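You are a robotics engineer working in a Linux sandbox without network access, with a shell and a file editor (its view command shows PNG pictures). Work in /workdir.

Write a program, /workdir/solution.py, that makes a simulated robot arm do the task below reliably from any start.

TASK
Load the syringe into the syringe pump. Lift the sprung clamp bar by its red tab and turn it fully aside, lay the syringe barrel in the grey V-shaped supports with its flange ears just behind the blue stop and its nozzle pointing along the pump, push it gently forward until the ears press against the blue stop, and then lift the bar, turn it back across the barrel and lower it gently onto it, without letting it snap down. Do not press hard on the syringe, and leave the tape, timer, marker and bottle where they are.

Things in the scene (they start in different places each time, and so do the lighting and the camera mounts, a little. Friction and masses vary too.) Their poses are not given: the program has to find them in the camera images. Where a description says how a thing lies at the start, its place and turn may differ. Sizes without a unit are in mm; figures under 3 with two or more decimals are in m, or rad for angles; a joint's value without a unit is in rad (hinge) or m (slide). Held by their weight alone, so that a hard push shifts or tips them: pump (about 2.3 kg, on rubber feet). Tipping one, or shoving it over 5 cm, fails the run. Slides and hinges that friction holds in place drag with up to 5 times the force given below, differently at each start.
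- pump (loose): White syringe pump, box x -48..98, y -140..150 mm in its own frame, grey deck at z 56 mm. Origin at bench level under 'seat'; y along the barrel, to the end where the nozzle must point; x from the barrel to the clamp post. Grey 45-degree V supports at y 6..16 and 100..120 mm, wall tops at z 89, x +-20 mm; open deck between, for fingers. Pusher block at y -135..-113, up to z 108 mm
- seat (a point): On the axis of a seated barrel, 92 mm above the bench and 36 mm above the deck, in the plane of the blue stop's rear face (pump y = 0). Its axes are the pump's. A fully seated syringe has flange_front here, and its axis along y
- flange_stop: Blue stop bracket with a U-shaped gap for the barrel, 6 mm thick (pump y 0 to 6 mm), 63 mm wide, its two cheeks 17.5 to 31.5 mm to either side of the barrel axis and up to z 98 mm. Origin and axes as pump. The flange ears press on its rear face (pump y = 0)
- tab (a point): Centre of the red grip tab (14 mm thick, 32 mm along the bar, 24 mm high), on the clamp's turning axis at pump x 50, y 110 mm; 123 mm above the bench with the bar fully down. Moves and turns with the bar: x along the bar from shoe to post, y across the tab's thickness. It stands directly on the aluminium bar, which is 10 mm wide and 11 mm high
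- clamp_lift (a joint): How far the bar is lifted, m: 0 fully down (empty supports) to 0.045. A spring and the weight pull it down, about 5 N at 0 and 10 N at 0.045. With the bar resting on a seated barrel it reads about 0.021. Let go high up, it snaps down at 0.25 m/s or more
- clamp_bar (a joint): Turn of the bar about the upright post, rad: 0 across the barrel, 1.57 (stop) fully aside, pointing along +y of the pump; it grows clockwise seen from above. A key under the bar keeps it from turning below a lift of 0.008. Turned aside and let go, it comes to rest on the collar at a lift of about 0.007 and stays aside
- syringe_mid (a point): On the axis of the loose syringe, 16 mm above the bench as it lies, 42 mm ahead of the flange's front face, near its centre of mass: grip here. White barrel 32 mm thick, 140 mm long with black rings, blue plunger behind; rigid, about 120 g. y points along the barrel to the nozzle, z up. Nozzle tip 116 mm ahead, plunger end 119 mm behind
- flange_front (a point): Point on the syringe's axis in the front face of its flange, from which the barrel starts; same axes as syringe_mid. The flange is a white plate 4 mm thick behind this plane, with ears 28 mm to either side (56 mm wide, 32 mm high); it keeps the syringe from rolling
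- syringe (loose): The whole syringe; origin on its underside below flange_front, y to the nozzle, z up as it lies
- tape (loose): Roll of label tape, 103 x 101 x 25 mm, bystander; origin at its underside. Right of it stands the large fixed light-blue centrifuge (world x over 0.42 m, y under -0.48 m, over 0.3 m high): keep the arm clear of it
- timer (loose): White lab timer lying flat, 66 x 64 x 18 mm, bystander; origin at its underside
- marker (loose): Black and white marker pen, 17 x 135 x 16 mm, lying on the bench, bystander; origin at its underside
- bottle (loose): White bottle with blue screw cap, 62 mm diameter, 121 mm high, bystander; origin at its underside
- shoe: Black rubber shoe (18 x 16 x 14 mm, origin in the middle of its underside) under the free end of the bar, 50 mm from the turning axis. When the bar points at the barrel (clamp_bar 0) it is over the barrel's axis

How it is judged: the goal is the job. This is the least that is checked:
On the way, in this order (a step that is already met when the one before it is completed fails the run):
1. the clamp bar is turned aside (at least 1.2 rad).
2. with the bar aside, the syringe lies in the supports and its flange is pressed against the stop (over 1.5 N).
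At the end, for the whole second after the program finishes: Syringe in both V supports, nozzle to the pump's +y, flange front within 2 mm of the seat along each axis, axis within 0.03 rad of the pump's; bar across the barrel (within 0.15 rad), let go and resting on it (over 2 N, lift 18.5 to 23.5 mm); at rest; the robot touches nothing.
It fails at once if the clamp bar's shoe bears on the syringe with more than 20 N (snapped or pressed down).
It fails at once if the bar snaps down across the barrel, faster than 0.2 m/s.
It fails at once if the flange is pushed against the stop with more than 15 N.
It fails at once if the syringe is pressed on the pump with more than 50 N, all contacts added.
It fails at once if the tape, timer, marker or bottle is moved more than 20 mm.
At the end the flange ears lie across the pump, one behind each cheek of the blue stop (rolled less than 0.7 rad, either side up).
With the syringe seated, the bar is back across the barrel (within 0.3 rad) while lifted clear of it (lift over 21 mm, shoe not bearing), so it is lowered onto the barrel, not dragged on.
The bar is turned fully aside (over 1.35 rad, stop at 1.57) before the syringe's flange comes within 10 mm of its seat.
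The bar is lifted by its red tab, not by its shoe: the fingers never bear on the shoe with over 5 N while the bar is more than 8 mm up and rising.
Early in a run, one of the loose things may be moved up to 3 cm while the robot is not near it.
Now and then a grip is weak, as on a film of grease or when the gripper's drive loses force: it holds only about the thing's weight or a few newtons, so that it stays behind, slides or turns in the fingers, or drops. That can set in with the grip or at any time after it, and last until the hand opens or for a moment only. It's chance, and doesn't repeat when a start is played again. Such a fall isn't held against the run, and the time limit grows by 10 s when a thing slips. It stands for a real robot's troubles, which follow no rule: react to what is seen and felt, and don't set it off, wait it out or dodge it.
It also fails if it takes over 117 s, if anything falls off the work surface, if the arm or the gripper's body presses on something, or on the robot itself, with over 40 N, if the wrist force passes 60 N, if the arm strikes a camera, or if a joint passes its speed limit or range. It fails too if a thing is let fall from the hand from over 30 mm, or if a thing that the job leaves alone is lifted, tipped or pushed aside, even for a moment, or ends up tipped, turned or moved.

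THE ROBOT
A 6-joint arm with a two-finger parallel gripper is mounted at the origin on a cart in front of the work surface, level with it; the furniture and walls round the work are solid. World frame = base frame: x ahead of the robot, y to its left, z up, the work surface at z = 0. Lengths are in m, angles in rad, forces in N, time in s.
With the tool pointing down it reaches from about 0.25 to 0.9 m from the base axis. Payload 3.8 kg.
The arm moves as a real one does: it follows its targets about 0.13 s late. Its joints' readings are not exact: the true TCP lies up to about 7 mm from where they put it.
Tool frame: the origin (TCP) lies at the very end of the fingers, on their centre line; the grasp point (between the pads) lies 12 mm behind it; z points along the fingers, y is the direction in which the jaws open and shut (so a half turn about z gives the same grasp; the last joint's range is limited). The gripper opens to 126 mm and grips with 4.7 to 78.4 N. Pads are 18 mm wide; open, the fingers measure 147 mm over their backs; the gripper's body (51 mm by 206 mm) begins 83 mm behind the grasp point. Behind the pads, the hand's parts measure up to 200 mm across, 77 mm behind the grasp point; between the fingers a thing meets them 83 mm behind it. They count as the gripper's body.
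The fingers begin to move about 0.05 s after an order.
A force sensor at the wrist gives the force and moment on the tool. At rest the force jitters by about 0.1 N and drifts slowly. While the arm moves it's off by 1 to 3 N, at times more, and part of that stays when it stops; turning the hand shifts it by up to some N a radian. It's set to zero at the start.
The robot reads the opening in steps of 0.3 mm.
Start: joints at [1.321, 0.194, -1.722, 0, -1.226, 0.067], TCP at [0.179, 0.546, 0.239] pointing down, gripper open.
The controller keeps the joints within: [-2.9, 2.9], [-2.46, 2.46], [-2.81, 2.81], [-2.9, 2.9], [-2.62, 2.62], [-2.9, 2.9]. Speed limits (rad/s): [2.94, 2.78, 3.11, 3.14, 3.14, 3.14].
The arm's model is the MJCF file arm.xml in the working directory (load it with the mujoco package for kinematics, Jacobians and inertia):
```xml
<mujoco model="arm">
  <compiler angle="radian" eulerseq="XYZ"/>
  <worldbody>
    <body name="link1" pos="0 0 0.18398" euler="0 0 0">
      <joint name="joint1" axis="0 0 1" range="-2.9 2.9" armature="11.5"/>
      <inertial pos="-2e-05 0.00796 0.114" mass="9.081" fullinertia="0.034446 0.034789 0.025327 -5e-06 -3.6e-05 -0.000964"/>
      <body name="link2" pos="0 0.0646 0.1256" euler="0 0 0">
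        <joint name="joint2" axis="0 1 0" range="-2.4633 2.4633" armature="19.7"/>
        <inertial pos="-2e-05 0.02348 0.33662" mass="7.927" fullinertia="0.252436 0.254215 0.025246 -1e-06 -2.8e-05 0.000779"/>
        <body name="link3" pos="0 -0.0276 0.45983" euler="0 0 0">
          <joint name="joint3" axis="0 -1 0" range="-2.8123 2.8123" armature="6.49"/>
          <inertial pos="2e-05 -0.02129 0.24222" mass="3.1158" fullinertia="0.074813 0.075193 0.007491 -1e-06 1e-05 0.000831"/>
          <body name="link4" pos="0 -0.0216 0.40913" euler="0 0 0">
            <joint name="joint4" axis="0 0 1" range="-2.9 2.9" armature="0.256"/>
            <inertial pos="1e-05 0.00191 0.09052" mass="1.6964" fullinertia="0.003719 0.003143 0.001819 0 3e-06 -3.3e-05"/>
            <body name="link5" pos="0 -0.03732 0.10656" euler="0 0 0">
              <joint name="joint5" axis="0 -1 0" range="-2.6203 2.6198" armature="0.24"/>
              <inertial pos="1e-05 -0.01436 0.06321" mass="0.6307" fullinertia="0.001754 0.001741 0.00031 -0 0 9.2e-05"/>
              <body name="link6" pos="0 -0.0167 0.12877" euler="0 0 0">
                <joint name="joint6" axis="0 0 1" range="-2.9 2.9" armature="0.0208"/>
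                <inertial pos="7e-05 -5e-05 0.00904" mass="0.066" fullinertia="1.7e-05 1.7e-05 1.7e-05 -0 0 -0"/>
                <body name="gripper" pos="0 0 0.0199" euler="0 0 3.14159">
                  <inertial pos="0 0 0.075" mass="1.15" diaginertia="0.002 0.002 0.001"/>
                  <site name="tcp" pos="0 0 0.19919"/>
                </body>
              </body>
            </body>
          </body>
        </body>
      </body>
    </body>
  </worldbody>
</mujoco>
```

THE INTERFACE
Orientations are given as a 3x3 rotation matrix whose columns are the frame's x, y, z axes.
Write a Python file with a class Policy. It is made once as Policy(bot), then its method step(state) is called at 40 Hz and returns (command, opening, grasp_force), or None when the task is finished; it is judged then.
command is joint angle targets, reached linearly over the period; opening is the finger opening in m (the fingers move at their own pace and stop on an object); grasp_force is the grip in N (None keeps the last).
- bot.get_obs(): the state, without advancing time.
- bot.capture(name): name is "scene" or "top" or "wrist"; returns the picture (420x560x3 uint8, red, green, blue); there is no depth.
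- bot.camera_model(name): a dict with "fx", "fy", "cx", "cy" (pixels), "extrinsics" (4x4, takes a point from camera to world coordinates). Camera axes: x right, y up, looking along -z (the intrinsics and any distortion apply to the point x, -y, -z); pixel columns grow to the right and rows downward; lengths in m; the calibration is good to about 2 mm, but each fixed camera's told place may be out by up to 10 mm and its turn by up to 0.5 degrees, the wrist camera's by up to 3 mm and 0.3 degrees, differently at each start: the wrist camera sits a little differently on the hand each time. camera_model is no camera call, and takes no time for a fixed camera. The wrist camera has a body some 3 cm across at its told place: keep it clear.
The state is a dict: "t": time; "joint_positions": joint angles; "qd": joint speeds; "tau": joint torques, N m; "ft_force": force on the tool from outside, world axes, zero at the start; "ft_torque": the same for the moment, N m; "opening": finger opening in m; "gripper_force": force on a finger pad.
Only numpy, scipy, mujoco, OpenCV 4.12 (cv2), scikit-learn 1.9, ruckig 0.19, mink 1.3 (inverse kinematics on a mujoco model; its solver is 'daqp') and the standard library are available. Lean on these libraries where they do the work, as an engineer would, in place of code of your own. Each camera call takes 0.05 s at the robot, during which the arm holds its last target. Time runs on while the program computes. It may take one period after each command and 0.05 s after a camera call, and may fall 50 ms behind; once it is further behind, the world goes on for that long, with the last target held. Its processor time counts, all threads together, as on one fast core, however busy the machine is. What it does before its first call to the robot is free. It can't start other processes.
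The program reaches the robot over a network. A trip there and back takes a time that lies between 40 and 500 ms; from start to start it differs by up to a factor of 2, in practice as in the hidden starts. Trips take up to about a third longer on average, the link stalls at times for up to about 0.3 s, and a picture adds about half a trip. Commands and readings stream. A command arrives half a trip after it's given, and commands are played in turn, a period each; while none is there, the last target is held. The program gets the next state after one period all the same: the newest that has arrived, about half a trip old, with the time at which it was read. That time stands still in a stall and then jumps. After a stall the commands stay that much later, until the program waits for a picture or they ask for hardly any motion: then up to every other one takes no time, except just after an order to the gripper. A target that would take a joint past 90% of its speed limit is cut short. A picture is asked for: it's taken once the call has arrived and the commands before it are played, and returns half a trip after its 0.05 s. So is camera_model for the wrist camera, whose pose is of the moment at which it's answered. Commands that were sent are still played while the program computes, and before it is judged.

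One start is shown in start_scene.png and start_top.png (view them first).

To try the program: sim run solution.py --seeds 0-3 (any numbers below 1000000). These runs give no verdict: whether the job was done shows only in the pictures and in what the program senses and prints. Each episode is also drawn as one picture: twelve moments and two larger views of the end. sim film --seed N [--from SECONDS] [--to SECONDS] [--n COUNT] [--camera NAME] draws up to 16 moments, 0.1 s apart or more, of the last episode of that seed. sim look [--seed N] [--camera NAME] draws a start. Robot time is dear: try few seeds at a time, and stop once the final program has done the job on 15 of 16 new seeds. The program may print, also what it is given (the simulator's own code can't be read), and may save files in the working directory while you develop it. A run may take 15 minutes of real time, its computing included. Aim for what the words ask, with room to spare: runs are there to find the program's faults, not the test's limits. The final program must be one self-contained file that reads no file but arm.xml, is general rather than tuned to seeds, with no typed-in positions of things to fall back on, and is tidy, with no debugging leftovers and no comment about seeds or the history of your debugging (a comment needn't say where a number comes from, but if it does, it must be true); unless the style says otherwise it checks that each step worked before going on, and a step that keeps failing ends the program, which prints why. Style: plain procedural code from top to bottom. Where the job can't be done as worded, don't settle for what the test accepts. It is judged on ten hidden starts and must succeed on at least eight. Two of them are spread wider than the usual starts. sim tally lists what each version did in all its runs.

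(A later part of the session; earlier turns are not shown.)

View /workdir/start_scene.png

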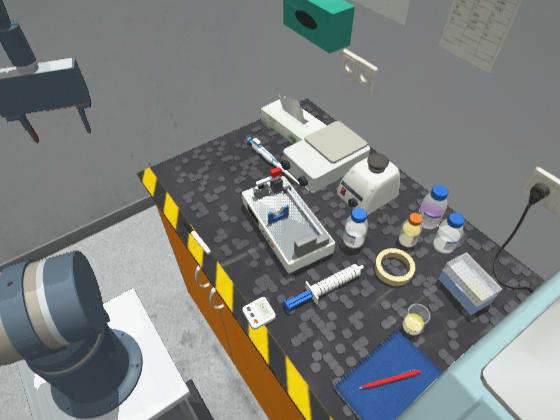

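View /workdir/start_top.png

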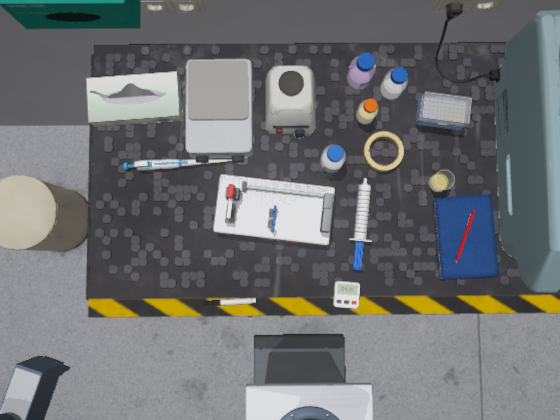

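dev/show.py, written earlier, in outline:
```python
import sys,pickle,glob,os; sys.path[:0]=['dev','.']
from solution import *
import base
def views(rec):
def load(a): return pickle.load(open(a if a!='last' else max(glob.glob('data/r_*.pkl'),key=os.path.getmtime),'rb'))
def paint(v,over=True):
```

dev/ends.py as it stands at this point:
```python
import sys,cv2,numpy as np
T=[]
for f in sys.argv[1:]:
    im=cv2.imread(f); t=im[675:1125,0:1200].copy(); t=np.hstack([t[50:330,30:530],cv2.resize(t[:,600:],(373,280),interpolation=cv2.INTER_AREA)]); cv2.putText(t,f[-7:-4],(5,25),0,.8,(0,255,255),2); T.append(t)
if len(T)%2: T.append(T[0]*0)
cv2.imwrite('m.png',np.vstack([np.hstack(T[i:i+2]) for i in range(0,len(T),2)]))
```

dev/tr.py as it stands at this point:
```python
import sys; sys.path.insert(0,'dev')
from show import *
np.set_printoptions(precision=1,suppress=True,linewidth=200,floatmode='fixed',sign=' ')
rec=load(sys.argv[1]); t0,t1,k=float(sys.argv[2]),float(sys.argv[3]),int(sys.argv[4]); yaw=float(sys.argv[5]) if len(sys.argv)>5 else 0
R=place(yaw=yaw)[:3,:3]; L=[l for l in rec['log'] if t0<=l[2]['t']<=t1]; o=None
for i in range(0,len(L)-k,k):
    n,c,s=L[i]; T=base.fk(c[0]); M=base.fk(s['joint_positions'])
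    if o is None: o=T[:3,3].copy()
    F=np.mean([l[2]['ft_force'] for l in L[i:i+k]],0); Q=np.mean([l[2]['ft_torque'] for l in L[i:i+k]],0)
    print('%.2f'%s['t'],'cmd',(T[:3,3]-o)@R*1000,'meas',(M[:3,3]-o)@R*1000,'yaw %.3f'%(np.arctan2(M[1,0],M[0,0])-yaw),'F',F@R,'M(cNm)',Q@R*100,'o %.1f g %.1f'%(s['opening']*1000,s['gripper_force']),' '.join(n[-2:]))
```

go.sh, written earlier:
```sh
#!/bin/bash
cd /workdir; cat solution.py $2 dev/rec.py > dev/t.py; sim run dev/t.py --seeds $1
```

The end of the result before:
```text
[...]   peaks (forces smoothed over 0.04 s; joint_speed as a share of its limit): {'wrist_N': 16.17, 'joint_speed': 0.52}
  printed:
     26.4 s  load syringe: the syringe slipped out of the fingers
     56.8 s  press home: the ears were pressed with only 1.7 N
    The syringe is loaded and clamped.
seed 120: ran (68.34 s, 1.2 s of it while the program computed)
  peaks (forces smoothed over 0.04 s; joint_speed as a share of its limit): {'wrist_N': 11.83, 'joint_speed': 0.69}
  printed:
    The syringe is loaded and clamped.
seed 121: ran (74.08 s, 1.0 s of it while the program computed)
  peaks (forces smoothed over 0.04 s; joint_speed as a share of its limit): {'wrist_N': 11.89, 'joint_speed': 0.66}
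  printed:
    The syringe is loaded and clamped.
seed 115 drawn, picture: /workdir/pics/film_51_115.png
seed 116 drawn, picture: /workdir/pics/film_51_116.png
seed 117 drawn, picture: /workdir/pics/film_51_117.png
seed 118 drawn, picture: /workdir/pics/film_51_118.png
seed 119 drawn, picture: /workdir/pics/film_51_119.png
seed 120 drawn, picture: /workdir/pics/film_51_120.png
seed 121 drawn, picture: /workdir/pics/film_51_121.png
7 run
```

```bash
cd /workdir && dev/go.sh 119; python - <<'E'
import sys; sys.path.insert(0,'dev')
from show import *
rec=load('last'); last=None
for n,c,s in rec['log']:
    if norm(s['ft_force'])>12.3 and n[1:]!=last: print('%.2f'%s['t'],np.round(s['ft_force'],1),n[1:]); last=n[1:]
print([round(s['t'],1) for n,c,s in rec['log'] if any('press_home' in x for x in n) and any('creep' in x for x in n)][::20])
E
```

```bash
cd /workdir && python dev/ends.py pics/film_51_11[5-9].png pics/film_51_12[01].png
```

View /workdir/m.png

```text
seed 119: ran (79.92 s, 1.32 s of it while the program computed)
  peaks (forces smoothed over 0.04 s; joint_speed as a share of its limit): {'wrist_N': 11.17, 'joint_speed': 0.52}
  printed:
      2.7 s  find pump: done
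     18.6 s  open bar: done
     41.7 s  load syringe: done
     52.1 s  press home: the ears were pressed with only 1.0 N
     63.3 s  press home: done
     78.4 s  close bar: done
    The syringe is loaded and clamped.
    saved data/r_2250516.pkl
seed 119 drawn, picture: /workdir/pics/film_52_119.png
1 run
[45.9, 46.4, 46.9, 47.4, 47.9, 56.2, 56.7, 57.2, 57.7, 58.2, 58.7, 59.2]
```

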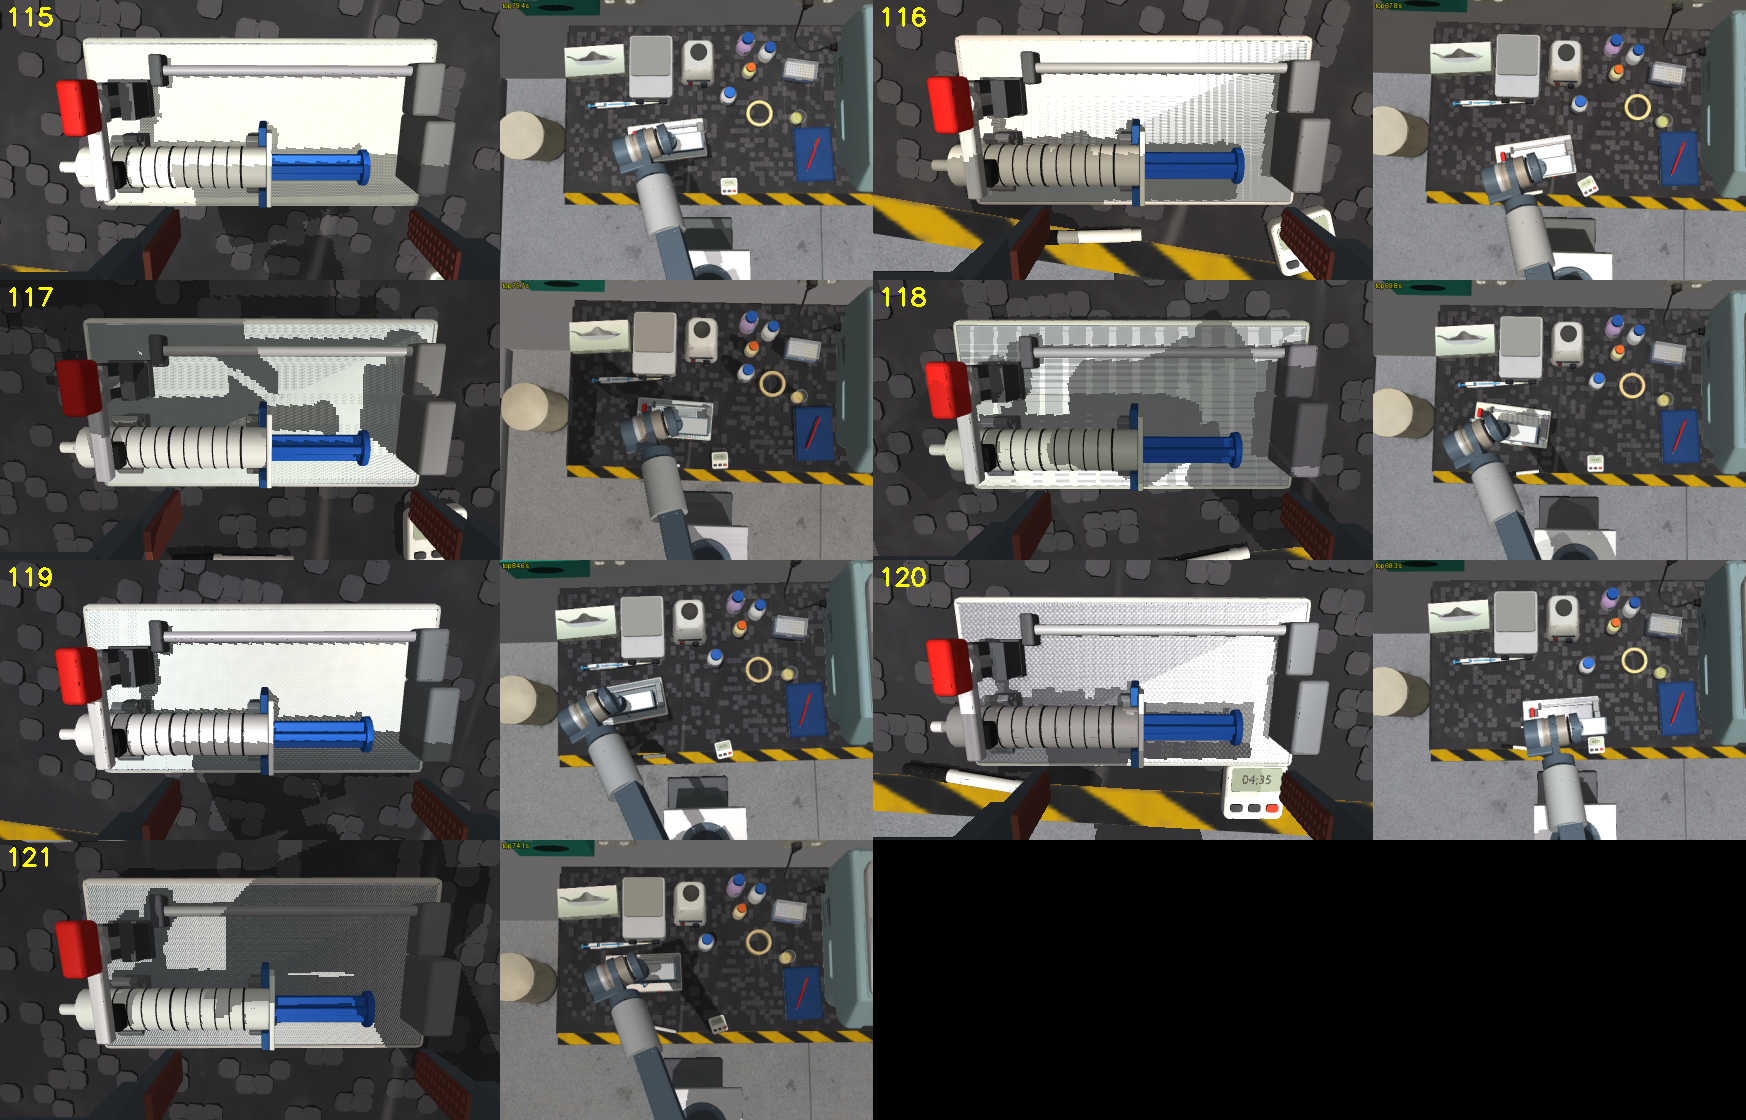

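```bash
cd /workdir && python dev/tr.py data/r_2250516.pkl 44.3 49.6 4 0.22 | cut -c1-160; echo; python dev/tr.py data/r_2250516.pkl 55.2 60.8 5 0.22 | cut -c1-160
```

```text
44.30 cmd [ 0.0  0.0  0.0] meas [ 0.5  0.5  2.1] yaw -1.626 F [-0.1  0.1 -0.0] M(cNm) [-0.5 -1.4  0.5] o 31.9 g 0.0 wait_until:533 hold:524
44.39 cmd [ 0.0  0.9 -0.0] meas [-0.1  0.3  0.4] yaw -1.626 F [-0.3  0.2 -0.0] M(cNm) [-1.6 -1.0  0.6] o 31.9 g 0.0 move:557 command:517
44.50 cmd [ 0.1  2.4 -0.0] meas [-0.3  0.2 -0.2] yaw -1.627 F [-0.3  0.3 -0.0] M(cNm) [-1.3 -2.1  1.1] o 31.9 g 0.0 move:557 command:517
44.59 cmd [ 0.2  3.9 -0.0] meas [-0.3  0.2 -0.2] yaw -1.626 F [-0.4  0.3  0.1] M(cNm) [-0.7 -2.4  0.5] o 31.9 g 0.0 move:557 command:517
44.70 cmd [ 0.3  5.4 -0.0] meas [-0.3  0.2 -0.3] yaw -1.626 F [-0.4  0.2  0.1] M(cNm) [-0.9 -1.9  1.5] o 31.9 g 0.0 move:557 command:517
44.80 cmd [ 0.4  6.9 -0.0] meas [-0.3  0.2 -0.3] yaw -1.628 F [-0.2  0.2  0.3] M(cNm) [-1.3 -2.7  0.9] o 31.9 g 0.0 move:557 command:517
44.89 cmd [ 0.5  8.5 -0.0] meas [-0.6  0.2 -1.0] yaw -1.631 F [-0.0  0.0  0.1] M(cNm) [-1.9 -1.9  0.2] o 31.9 g 0.0 move:557 command:517
45.00 cmd [ 0.6 10.0 -0.0] meas [-1.2  1.9 -1.8] yaw -1.631 F [ 0.2  0.1 -0.2] M(cNm) [-1.2  0.3 -0.3] o 31.9 g 0.0 move:557 command:517
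45.10 cmd [ 0.6 11.5 -0.0] meas [-1.7  4.4 -2.1] yaw -1.629 F [-0.3 -0.1 -0.6] M(cNm) [-0.9  0.1  0.2] o 31.9 g 0.0 move:557 command:517
45.20 cmd [ 0.7 13.0 -0.0] meas [-0.7  7.2 -1.3] yaw -1.628 F [-0.7 -0.1 -0.4] M(cNm) [ 0.2 -1.6  0.5] o 31.9 g 0.0 move:557 command:517
45.30 cmd [ 0.8 14.5 -0.0] meas [ 0.5  9.6 -0.5] yaw -1.627 F [-0.8 -0.6  0.1] M(cNm) [-7.2  2.0  1.3] o 31.9 g 0.0 move:557 command:517
45.40 cmd [ 0.8 14.9 -0.0] meas [ 1.0 11.5 -0.3] yaw -1.627 F [-1.0 -0.7  0.6] M(cNm) [-9.5  7.4  1.5] o 31.9 g 0.3 wait_until:533 hold:524
45.50 cmd [ 0.8 14.9 -0.0] meas [ 1.2 13.1 -0.2] yaw -1.627 F [-0.9 -0.9  0.3] M(cNm) [-9.2  7.4  1.9] o 31.9 g 0.3 wait_until:533 hold:524
45.60 cmd [ 0.8 14.9 -0.0] meas [ 1.5 14.6 -0.2] yaw -1.627 F [-0.7 -0.8 -0.2] M(cNm) [-9.1  7.1  1.7] o 31.9 g 0.3 wait_until:533 hold:524
45.69 cmd [ 0.8 14.9 -0.0] meas [ 1.7 15.4 -0.1] yaw -1.626 F [-0.5 -0.5 -0.2] M(cNm) [-3.7  1.2  0.5] o 31.9 g 0.3 settle:542 hold:524
45.80 cmd [ 0.8 14.9 -0.0] meas [ 1.2 15.3 -0.1] yaw -1.627 F [-0.4 -0.1 -0.2] M(cNm) [-0.5 -0.3 -0.1] o 31.9 g 0.0 settle:542 hold:524
45.90 cmd [ 0.8 15.0 -0.0] meas [ 1.0 15.3 -0.1] yaw -1.627 F [-0.3 -0.1 -0.3] M(cNm) [-0.3 -0.8  0.5] o 31.9 g 0.0 creep:587 command:517
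45.99 cmd [ 0.8 15.1 -0.0] meas [ 1.0 15.2 -0.1] yaw -1.627 F [-0.4 -0.0 -0.3] M(cNm) [-0.8 -1.2  0.3] o 31.9 g 0.0 creep:587 command:517
46.10 cmd [ 0.8 15.1 -0.0] meas [ 0.9 15.2 -0.1] yaw -1.627 F [-0.4 -0.1 -0.4] M(cNm) [-0.5 -0.8  0.1] o 31.9 g 0.0 creep:587 command:517
46.19 cmd [ 0.8 15.2 -0.0] meas [ 0.8 15.2 -0.1] yaw -1.627 F [-0.4 -0.1 -0.4] M(cNm) [-0.8 -1.1  1.1] o 31.9 g 0.0 creep:587 command:517
46.30 cmd [ 0.9 15.3 -0.0] meas [ 0.8 15.2 -0.1] yaw -1.627 F [-0.4 -0.1 -0.3] M(cNm) [-0.6 -1.1  0.6] o 31.9 g 0.0 creep:587 command:517
46.40 cmd [  0.9  15.4   0.0] meas [ 0.8 15.2 -0.1] yaw -1.627 F [-0.5 -0.1 -0.3] M(cNm) [-0.5 -0.7  0.5] o 31.9 g 0.0 creep:587 command:517
46.50 cmd [ 0.9 15.5 -0.0] meas [ 0.7 15.2 -0.1] yaw -1.627 F [-0.4 -0.2 -0.2] M(cNm) [-1.0 -1.1  0.1] o 31.9 g 0.0 creep:587 command:517
46.60 cmd [ 0.9 15.5 -0.0] meas [ 0.7 15.2 -0.1] yaw -1.627 F [-0.4 -0.1 -0.3] M(cNm) [-0.5 -1.0  0.9] o 31.9 g 0.0 creep:587 command:517
46.69 cmd [  0.9  15.6   0.0] meas [ 0.7 15.1 -0.1] yaw -1.627 F [-0.3 -0.1 -0.3] M(cNm) [-0.2 -0.9  0.2] o 31.9 g 0.0 creep:587 command:517
46.79 cmd [  0.9  15.7   0.0] meas [ 0.7 15.2 -0.1] yaw -1.627 F [-0.5 -0.2 -0.3] M(cNm) [-0.6 -0.7  0.2] o 31.9 g 0.0 creep:587 command:517
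46.90 cmd [  0.9  15.8   0.0] meas [  1.0  15.3   0.2] yaw -1.627 F [-0.5 -0.8  0.0] M(cNm) [-6.9  1.2  1.0] o 31.9 g 0.0 creep:587 command:517
46.99 cmd [ 0.9 15.9 -0.0] meas [  1.2  15.9   0.4] yaw -1.627 F [-0.2 -0.8 -0.2] M(cNm) [-8.0 -5.3  0.8] o 31.9 g 0.2 creep:587 command:517
47.10 cmd [ 0.9 15.9 -0.0] meas [  1.2  16.2   0.4] yaw -1.626 F [-0.2 -0.9 -0.3] M(cNm) [-8.0 -6.9  0.3] o 31.9 g 0.2 creep:587 command:517
47.20 cmd [ 0.9 16.0 -0.0] meas [  1.1  16.2   0.4] yaw -1.626 F [-0.2 -0.9 -0.5] M(cNm) [-7.9 -7.1  0.7] o 31.9 g 0.2 creep:587 command:517
47.30 cmd [  0.9  16.1   0.0] meas [  1.2  16.2   0.4] yaw -1.627 F [-0.2 -0.9 -0.5] M(cNm) [-9.2 -7.1  1.1] o 31.9 g 0.2 creep:587 command:517
47.40 cmd [  0.9  16.2   0.0] meas [  1.1  16.2   0.4] yaw -1.627 F [-0.4 -0.6 -0.3] M(cNm) [-2.6 -2.3  0.3] o 31.9 g 0.2 creep:587 command:517
47.50 cmd [ 0.9 16.3 -0.0] meas [ 0.9 16.2 -0.2] yaw -1.627 F [-0.6 -0.3 -0.3] M(cNm) [-0.0 -1.1  0.0] o 31.9 g 0.0 creep:587 command:517
47.60 cmd [ 0.9 16.3 -0.0] meas [ 0.9 16.2 -0.4] yaw -1.627 F [-0.5 -0.2 -0.3] M(cNm) [ 0.1 -1.6  0.5] o 31.9 g 0.0 creep:587 command:517
47.70 cmd [ 0.9 16.4 -0.0] meas [ 0.9 16.2 -0.4] yaw -1.627 F [-0.6 -0.3 -0.3] M(cNm) [-0.1 -1.4  1.1] o 31.9 g 0.0 creep:587 command:517
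47.80 cmd [ 0.9 16.5 -0.0] meas [ 0.9 16.2 -0.4] yaw -1.627 F [-0.5 -0.3 -0.2] M(cNm) [ 0.2 -1.5  0.4] o 31.9 g 0.0 creep:587 command:517
47.89 cmd [ 0.9 16.6 -0.0] meas [ 0.9 16.1 -0.4] yaw -1.627 F [-0.4 -0.5 -0.3] M(cNm) [-3.5 -3.1  0.0] o 31.9 g 0.0 creep:587 command:517
48.00 cmd [  0.9  16.7   0.0] meas [ 0.8 16.4 -0.4] yaw -1.627 F [-0.2 -1.1 -0.2] M(cNm) [-16.6  -9.6   1.9] o 31.9 g 0.2 creep:587 command:517
48.10 cmd [ 0.9 16.7 -0.0] meas [ 0.7 16.7 -0.4] yaw -1.626 F [ 0.3 -3.7 -0.1] M(cNm) [-71.1 -22.3   4.7] o 31.9 g 1.8 creep:587 command:517
48.20 cmd [ 0.9 16.7 -0.0] meas [ 0.7 16.7 -0.4] yaw -1.626 F [ 0.4 -3.8 -0.1] M(cNm) [-72.0 -21.5   5.6] o 31.9 g 1.7 press_home:977 hold:524
48.30 cmd [ 0.9 16.7 -0.0] meas [ 0.7 16.7 -0.4] yaw -1.627 F [ 0.2 -3.9 -0.1] M(cNm) [-72.3 -18.7   7.2] o 31.9 g 1.8 press_home:977 hold:524
48.39 cmd [ 0.9 16.7 -0.0] meas [ 0.7 16.7 -0.4] yaw -1.627 F [ 0.2 -3.8 -0.1] M(cNm) [-72.4 -19.1   6.5] o 31.9 g 1.8 press_home:977 hold:524
48.49 cmd [ 0.9 16.7 -0.0] meas [ 0.7 16.7 -0.4] yaw -1.627 F [ 0.0 -3.1 -0.0] M(cNm) [-58.9 -15.5   5.4] o 31.9 g 1.8 press_home:977 hold:524
48.60 cmd [ 0.9 16.7 -0.0] meas [ 0.8 16.6 -0.4] yaw -1.627 F [-0.5 -0.9 -0.3] M(cNm) [-15.1  -5.0   2.2] o 31.9 g 0.3 press_home:978 hold:524
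48.70 cmd [ 0.9 16.7 -0.0] meas [ 0.8 16.7 -0.4] yaw -1.627 F [-0.3 -0.5 -0.2] M(cNm) [-11.0  -6.1   1.3] o 31.9 g 0.4 press_home:978 hold:524
48.80 cmd [ 0.9 15.5 -0.0] meas [ 0.4 16.5 -0.4] yaw -1.627 F [-0.6  0.0 -0.3] M(cNm) [-0.8 -0.6  1.0] o 31.9 g 0.0 move:557 command:517
48.90 cmd [ 0.6 11.5 -0.0] meas [ 0.3 16.5 -0.4] yaw -1.627 F [-0.6  0.0 -0.2] M(cNm) [-0.8 -1.6  1.0] o 31.9 g 0.0 move:557 command:517
49.00 cmd [ 0.4  7.5 -0.0] meas [ 0.3 16.5 -0.4] yaw -1.627 F [-0.5 -0.0 -0.3] M(cNm) [-0.6 -1.7  0.3] o 31.9 g 0.0 move:557 command:517
49.10 cmd [ 0.2  3.7 -0.0] meas [ 0.4 16.5 -0.4] yaw -1.627 F [-0.4  0.0 -0.2] M(cNm) [-0.1 -1.6  0.7] o 31.9 g 0.0 move:557 command:517
49.19 cmd [ 0.2  3.0  0.0] meas [ 0.5 16.1 -0.4] yaw -1.622 F [-0.5 -0.0 -0.3] M(cNm) [ 2.7 -1.9  1.1] o 31.9 g 0.0 move:557 command:517
49.29 cmd [ 0.2  3.0  0.0] meas [ 1.3 12.5 -0.4] yaw -1.621 F [-0.8  0.1 -0.1] M(cNm) [-0.1 -4.6  1.0] o 31.9 g 0.0 wait_until:533 hold:524
49.39 cmd [ 0.2  3.0  0.0] meas [ 0.8  7.2 -0.5] yaw -1.624 F [-1.2 -0.1  0.2] M(cNm) [-4.7 -2.2  1.6] o 31.9 g 0.0 wait_until:533 hold:524
49.49 cmd [ 0.2  3.0  0.0] meas [-0.3  3.9 -0.4] yaw -1.626 F [-1.0  0.1 -0.1] M(cNm) [-2.7 -1.9  1.8] o 31.9 g 0.0 wait_until:533 hold:524

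55.22 cmd [ 0.0  0.0  0.0] meas [-0.6 -6.6 -0.2] yaw -1.627 F [-0.7  0.1  0.2] M(cNm) [-1.6 -3.3  0.8] o 31.9 g 0.0 move:557 command:517
55.34 cmd [ 0.1  1.7  0.0] meas [-1.1 -5.9 -1.1] yaw -1.630 F [-0.7  0.1  0.1] M(cNm) [-1.1 -2.9  1.3] o 31.9 g 0.0 move:557 command:517
55.47 cmd [ 0.1  1.8  0.0] meas [-2.0 -3.3 -2.0] yaw -1.628 F [-1.0 -0.3 -0.0] M(cNm) [ 0.6 -1.5  0.2] o 31.9 g 0.0 wait_until:533 hold:524
55.59 cmd [ 0.1  1.8  0.0] meas [-1.6 -0.3 -1.7] yaw -1.627 F [-0.8  0.1 -0.3] M(cNm) [ 0.9 -2.7  1.2] o 31.9 g 0.0 wait_until:533 hold:524
55.71 cmd [ 0.1  1.8  0.0] meas [-0.2  1.5 -0.7] yaw -1.626 F [-1.0  0.0 -0.2] M(cNm) [ 0.5 -3.0  1.4] o 31.9 g 0.0 wait_until:533 hold:524
55.84 cmd [ 0.1  1.8  0.0] meas [ 0.3  1.9 -0.3] yaw -1.626 F [-0.8 -0.3 -0.3] M(cNm) [-0.8 -1.5  0.5] o 31.9 g 0.0 settle:542 hold:524
55.90 cmd [ 0.1  1.8  0.0] meas [ 0.3  1.9 -0.3] yaw -1.626 F [-0.9 -0.2 -0.3] M(cNm) [-1.1 -1.7  0.3] o 31.9 g 0.0 creep:587 command:517
56.09 cmd [ 0.1  1.9  0.0] meas [ 0.5  1.9 -0.1] yaw -1.626 F [-0.9 -0.1 -0.3] M(cNm) [-0.8 -2.5  0.9] o 31.9 g 0.0 creep:587 command:517
56.22 cmd [ 0.1  2.0  0.0] meas [ 0.6  1.9 -0.1] yaw -1.626 F [-0.8  0.0 -0.2] M(cNm) [-0.8 -2.3  1.3] o 31.9 g 0.0 creep:587 command:517
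56.34 cmd [ 0.1  2.1  0.0] meas [ 0.6  1.9 -0.1] yaw -1.626 F [-0.9  0.0 -0.1] M(cNm) [-0.9 -2.6  0.8] o 31.9 g 0.0 creep:587 command:517
56.46 cmd [ 0.1  2.2  0.0] meas [ 0.7  2.0 -0.0] yaw -1.626 F [-0.9 -0.1 -0.1] M(cNm) [-0.2 -2.3  0.8] o 31.9 g 0.0 creep:587 command:517
56.59 cmd [ 0.1  2.3  0.0] meas [ 0.7  2.0  0.0] yaw -1.627 F [-1.0 -0.0 -0.1] M(cNm) [-0.6 -2.1  1.4] o 31.9 g 0.0 creep:587 command:517
56.71 cmd [ 0.1  2.4  0.0] meas [ 0.3  1.9  0.0] yaw -1.627 F [-1.0 -0.1 -0.0] M(cNm) [-1.1 -3.1  1.1] o 31.9 g 0.0 creep:587 command:517
56.83 cmd [ 0.1  2.5  0.0] meas [ 0.3  2.0  0.1] yaw -1.627 F [-1.2 -0.1 -0.0] M(cNm) [ 0.0 -3.3  1.3] o 31.9 g 0.0 creep:587 command:517
56.97 cmd [ 0.1  2.6  0.0] meas [ 0.2  2.6  0.1] yaw -1.626 F [-1.2 -0.3  0.1] M(cNm) [ 0.1 -3.4  1.8] o 31.9 g 0.0 creep:587 command:517
57.09 cmd [ 0.1  2.7  0.0] meas [ 0.2  2.8  0.1] yaw -1.626 F [-1.2 -0.2 -0.0] M(cNm) [ 0.1 -3.5  1.5] o 31.9 g 0.0 creep:587 command:517
57.21 cmd [ 0.2  2.8  0.0] meas [ 0.3  2.8  0.2] yaw -1.626 F [-1.1 -0.3 -0.1] M(cNm) [ 0.7 -3.3  1.1] o 31.9 g 0.0 creep:587 command:517
57.34 cmd [ 0.2  2.9  0.0] meas [ 0.3  2.8  0.2] yaw -1.626 F [-1.1 -0.2 -0.1] M(cNm) [ 0.1 -3.6  0.8] o 31.9 g 0.0 creep:587 command:517
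57.47 cmd [ 0.2  3.0  0.0] meas [ 0.4  2.8  0.2] yaw -1.626 F [-1.0 -0.3  0.0] M(cNm) [ 0.7 -3.5  1.3] o 31.9 g 0.0 creep:587 command:517
57.58 cmd [ 0.2  3.1  0.0] meas [ 0.0  2.7  0.2] yaw -1.626 F [-1.0 -0.1 -0.1] M(cNm) [-0.1 -3.4  1.0] o 31.9 g 0.0 creep:587 command:517
57.72 cmd [ 0.2  3.2  0.0] meas [-0.2  2.7 -0.4] yaw -1.627 F [-1.0 -0.2 -0.2] M(cNm) [-0.1 -2.5  1.0] o 31.9 g 0.0 creep:587 command:517
57.84 cmd [ 0.2  3.3  0.0] meas [-0.2  2.7 -0.4] yaw -1.627 F [-0.9 -0.2 -0.2] M(cNm) [ 0.1 -1.8  0.9] o 31.9 g 0.0 creep:587 command:517
57.97 cmd [ 0.2  3.4  0.0] meas [-0.3  2.6 -0.5] yaw -1.627 F [-0.9 -0.3 -0.2] M(cNm) [-0.4 -3.4  0.9] o 31.9 g 0.0 creep:587 command:517
58.09 cmd [ 0.2  3.5  0.0] meas [-0.3  3.0 -0.4] yaw -1.626 F [-0.6 -0.3 -0.4] M(cNm) [ 0.2 -1.5  0.5] o 31.9 g 0.0 creep:587 command:517
58.21 cmd [ 0.2  3.6  0.0] meas [-0.4  3.4 -0.4] yaw -1.626 F [-0.7 -0.2 -0.3] M(cNm) [-0.4 -2.1  0.7] o 31.9 g 0.0 creep:587 command:517
58.34 cmd [ 0.2  3.7  0.0] meas [-0.5  3.5 -0.5] yaw -1.626 F [-0.6 -0.1 -0.5] M(cNm) [-0.4 -1.3  0.7] o 31.9 g 0.0 creep:587 command:517
58.46 cmd [ 0.2  3.8  0.0] meas [-0.0  3.6 -0.2] yaw -1.626 F [-0.7  0.0 -0.3] M(cNm) [-0.6 -2.4  0.6] o 31.9 g 0.0 creep:587 command:517
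58.59 cmd [ 0.2  3.9  0.0] meas [ 0.2  3.7  0.0] yaw -1.626 F [-0.8 -0.0 -0.3] M(cNm) [-0.2 -1.9  0.5] o 31.9 g 0.0 creep:587 command:517
58.72 cmd [ 0.2  4.0  0.0] meas [ 0.2  3.7  0.0] yaw -1.626 F [-0.8 -0.1 -0.2] M(cNm) [-0.9 -1.7  0.9] o 31.9 g 0.0 creep:587 command:517
58.84 cmd [ 0.2  4.1  0.0] meas [ 0.2  3.7  0.0] yaw -1.627 F [-0.8 -0.1 -0.2] M(cNm) [-0.4 -2.2  0.8] o 31.9 g 0.0 creep:587 command:517
58.97 cmd [ 0.2  4.2  0.0] meas [ 0.2  3.7  0.0] yaw -1.627 F [-0.8 -0.1 -0.2] M(cNm) [-0.7 -2.3  1.0] o 31.9 g 0.0 creep:587 command:517
59.08 cmd [ 0.2  4.3  0.0] meas [ 0.2  3.7  0.0] yaw -1.627 F [-0.9 -0.1 -0.2] M(cNm) [-1.5 -2.0  1.0] o 31.9 g 0.0 creep:587 command:517
59.21 cmd [ 0.2  4.4  0.0] meas [ 0.2  3.9  0.0] yaw -1.627 F [-0.2 -3.5 -0.3] M(cNm) [-68.1 -11.7   3.8] o 31.9 g 0.8 creep:587 command:517
59.34 cmd [ 0.2  4.4  0.0] meas [ 0.2  4.0  0.0] yaw -1.626 F [ 0.0 -4.7 -0.4] M(cNm) [-89.2 -14.5   2.3] o 31.9 g 2.1 press_home:977 hold:524
59.47 cmd [ 0.2  4.4  0.0] meas [ 0.2  4.0  0.0] yaw -1.626 F [-0.0 -5.3 -0.4] M(cNm) [-102.4  -15.9    4.6] o 31.9 g 2.4 press_home:977 hold:524
59.59 cmd [ 0.2  4.4  0.0] meas [ 0.2  4.0  0.0] yaw -1.626 F [-0.0 -5.4 -0.4] M(cNm) [-105.2  -17.0    5.2] o 31.9 g 2.6 press_home:977 hold:524
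59.72 cmd [ 0.2  4.4  0.0] meas [ 0.2  4.0  0.0] yaw -1.626 F [ 0.1 -5.4 -0.4] M(cNm) [-105.0  -17.1    4.9] o 31.9 g 2.6 press_home:978 hold:524
59.84 cmd [ 0.2  4.3  0.0] meas [ 0.2  4.0  0.0] yaw -1.626 F [ 0.0 -5.4 -0.4] M(cNm) [-104.5  -17.0    5.3] o 31.9 g 2.6 move:557 command:517
59.97 cmd [ 0.1  1.2 -0.0] meas [ 0.2  4.0  0.0] yaw -1.626 F [-0.0 -5.5 -0.4] M(cNm) [-105.3  -17.1    4.9] o 31.9 g 2.6 move:557 command:517
60.09 cmd [-0.2 -3.9 -0.0] meas [ 0.2  4.0  0.0] yaw -1.626 F [ 0.0 -5.4 -0.3] M(cNm) [-104.9  -17.7    4.9] o 31.9 g 2.6 move:557 command:517
60.22 cmd [-0.5 -8.9 -0.0] meas [ 0.2  4.0  0.0] yaw -1.626 F [-0.2 -3.8 -0.1] M(cNm) [-70.6 -12.5  -0.6] o 31.9 g 2.6 move:557 command:517
60.34 cmd [ -0.6 -10.2   0.0] meas [ 0.4  3.2  0.0] yaw -1.621 F [-0.8 -0.0  0.2] M(cNm) [ 3.2 -3.8  1.2] o 31.9 g 0.0 move:557 command:517
60.46 cmd [ -0.6 -10.2   0.0] meas [ 0.4 -1.9 -0.7] yaw -1.621 F [-1.2 -0.1 -0.1] M(cNm) [-2.8 -1.2  1.5] o 31.9 g 0.0 wait_until:533 hold:524
60.59 cmd [ -0.6 -10.2   0.0] meas [-1.0 -8.3 -1.5] yaw -1.624 F [-0.8  0.1 -0.0] M(cNm) [-2.8 -2.0  1.6] o 31.9 g 0.0 wait_until:533 hold:524
```

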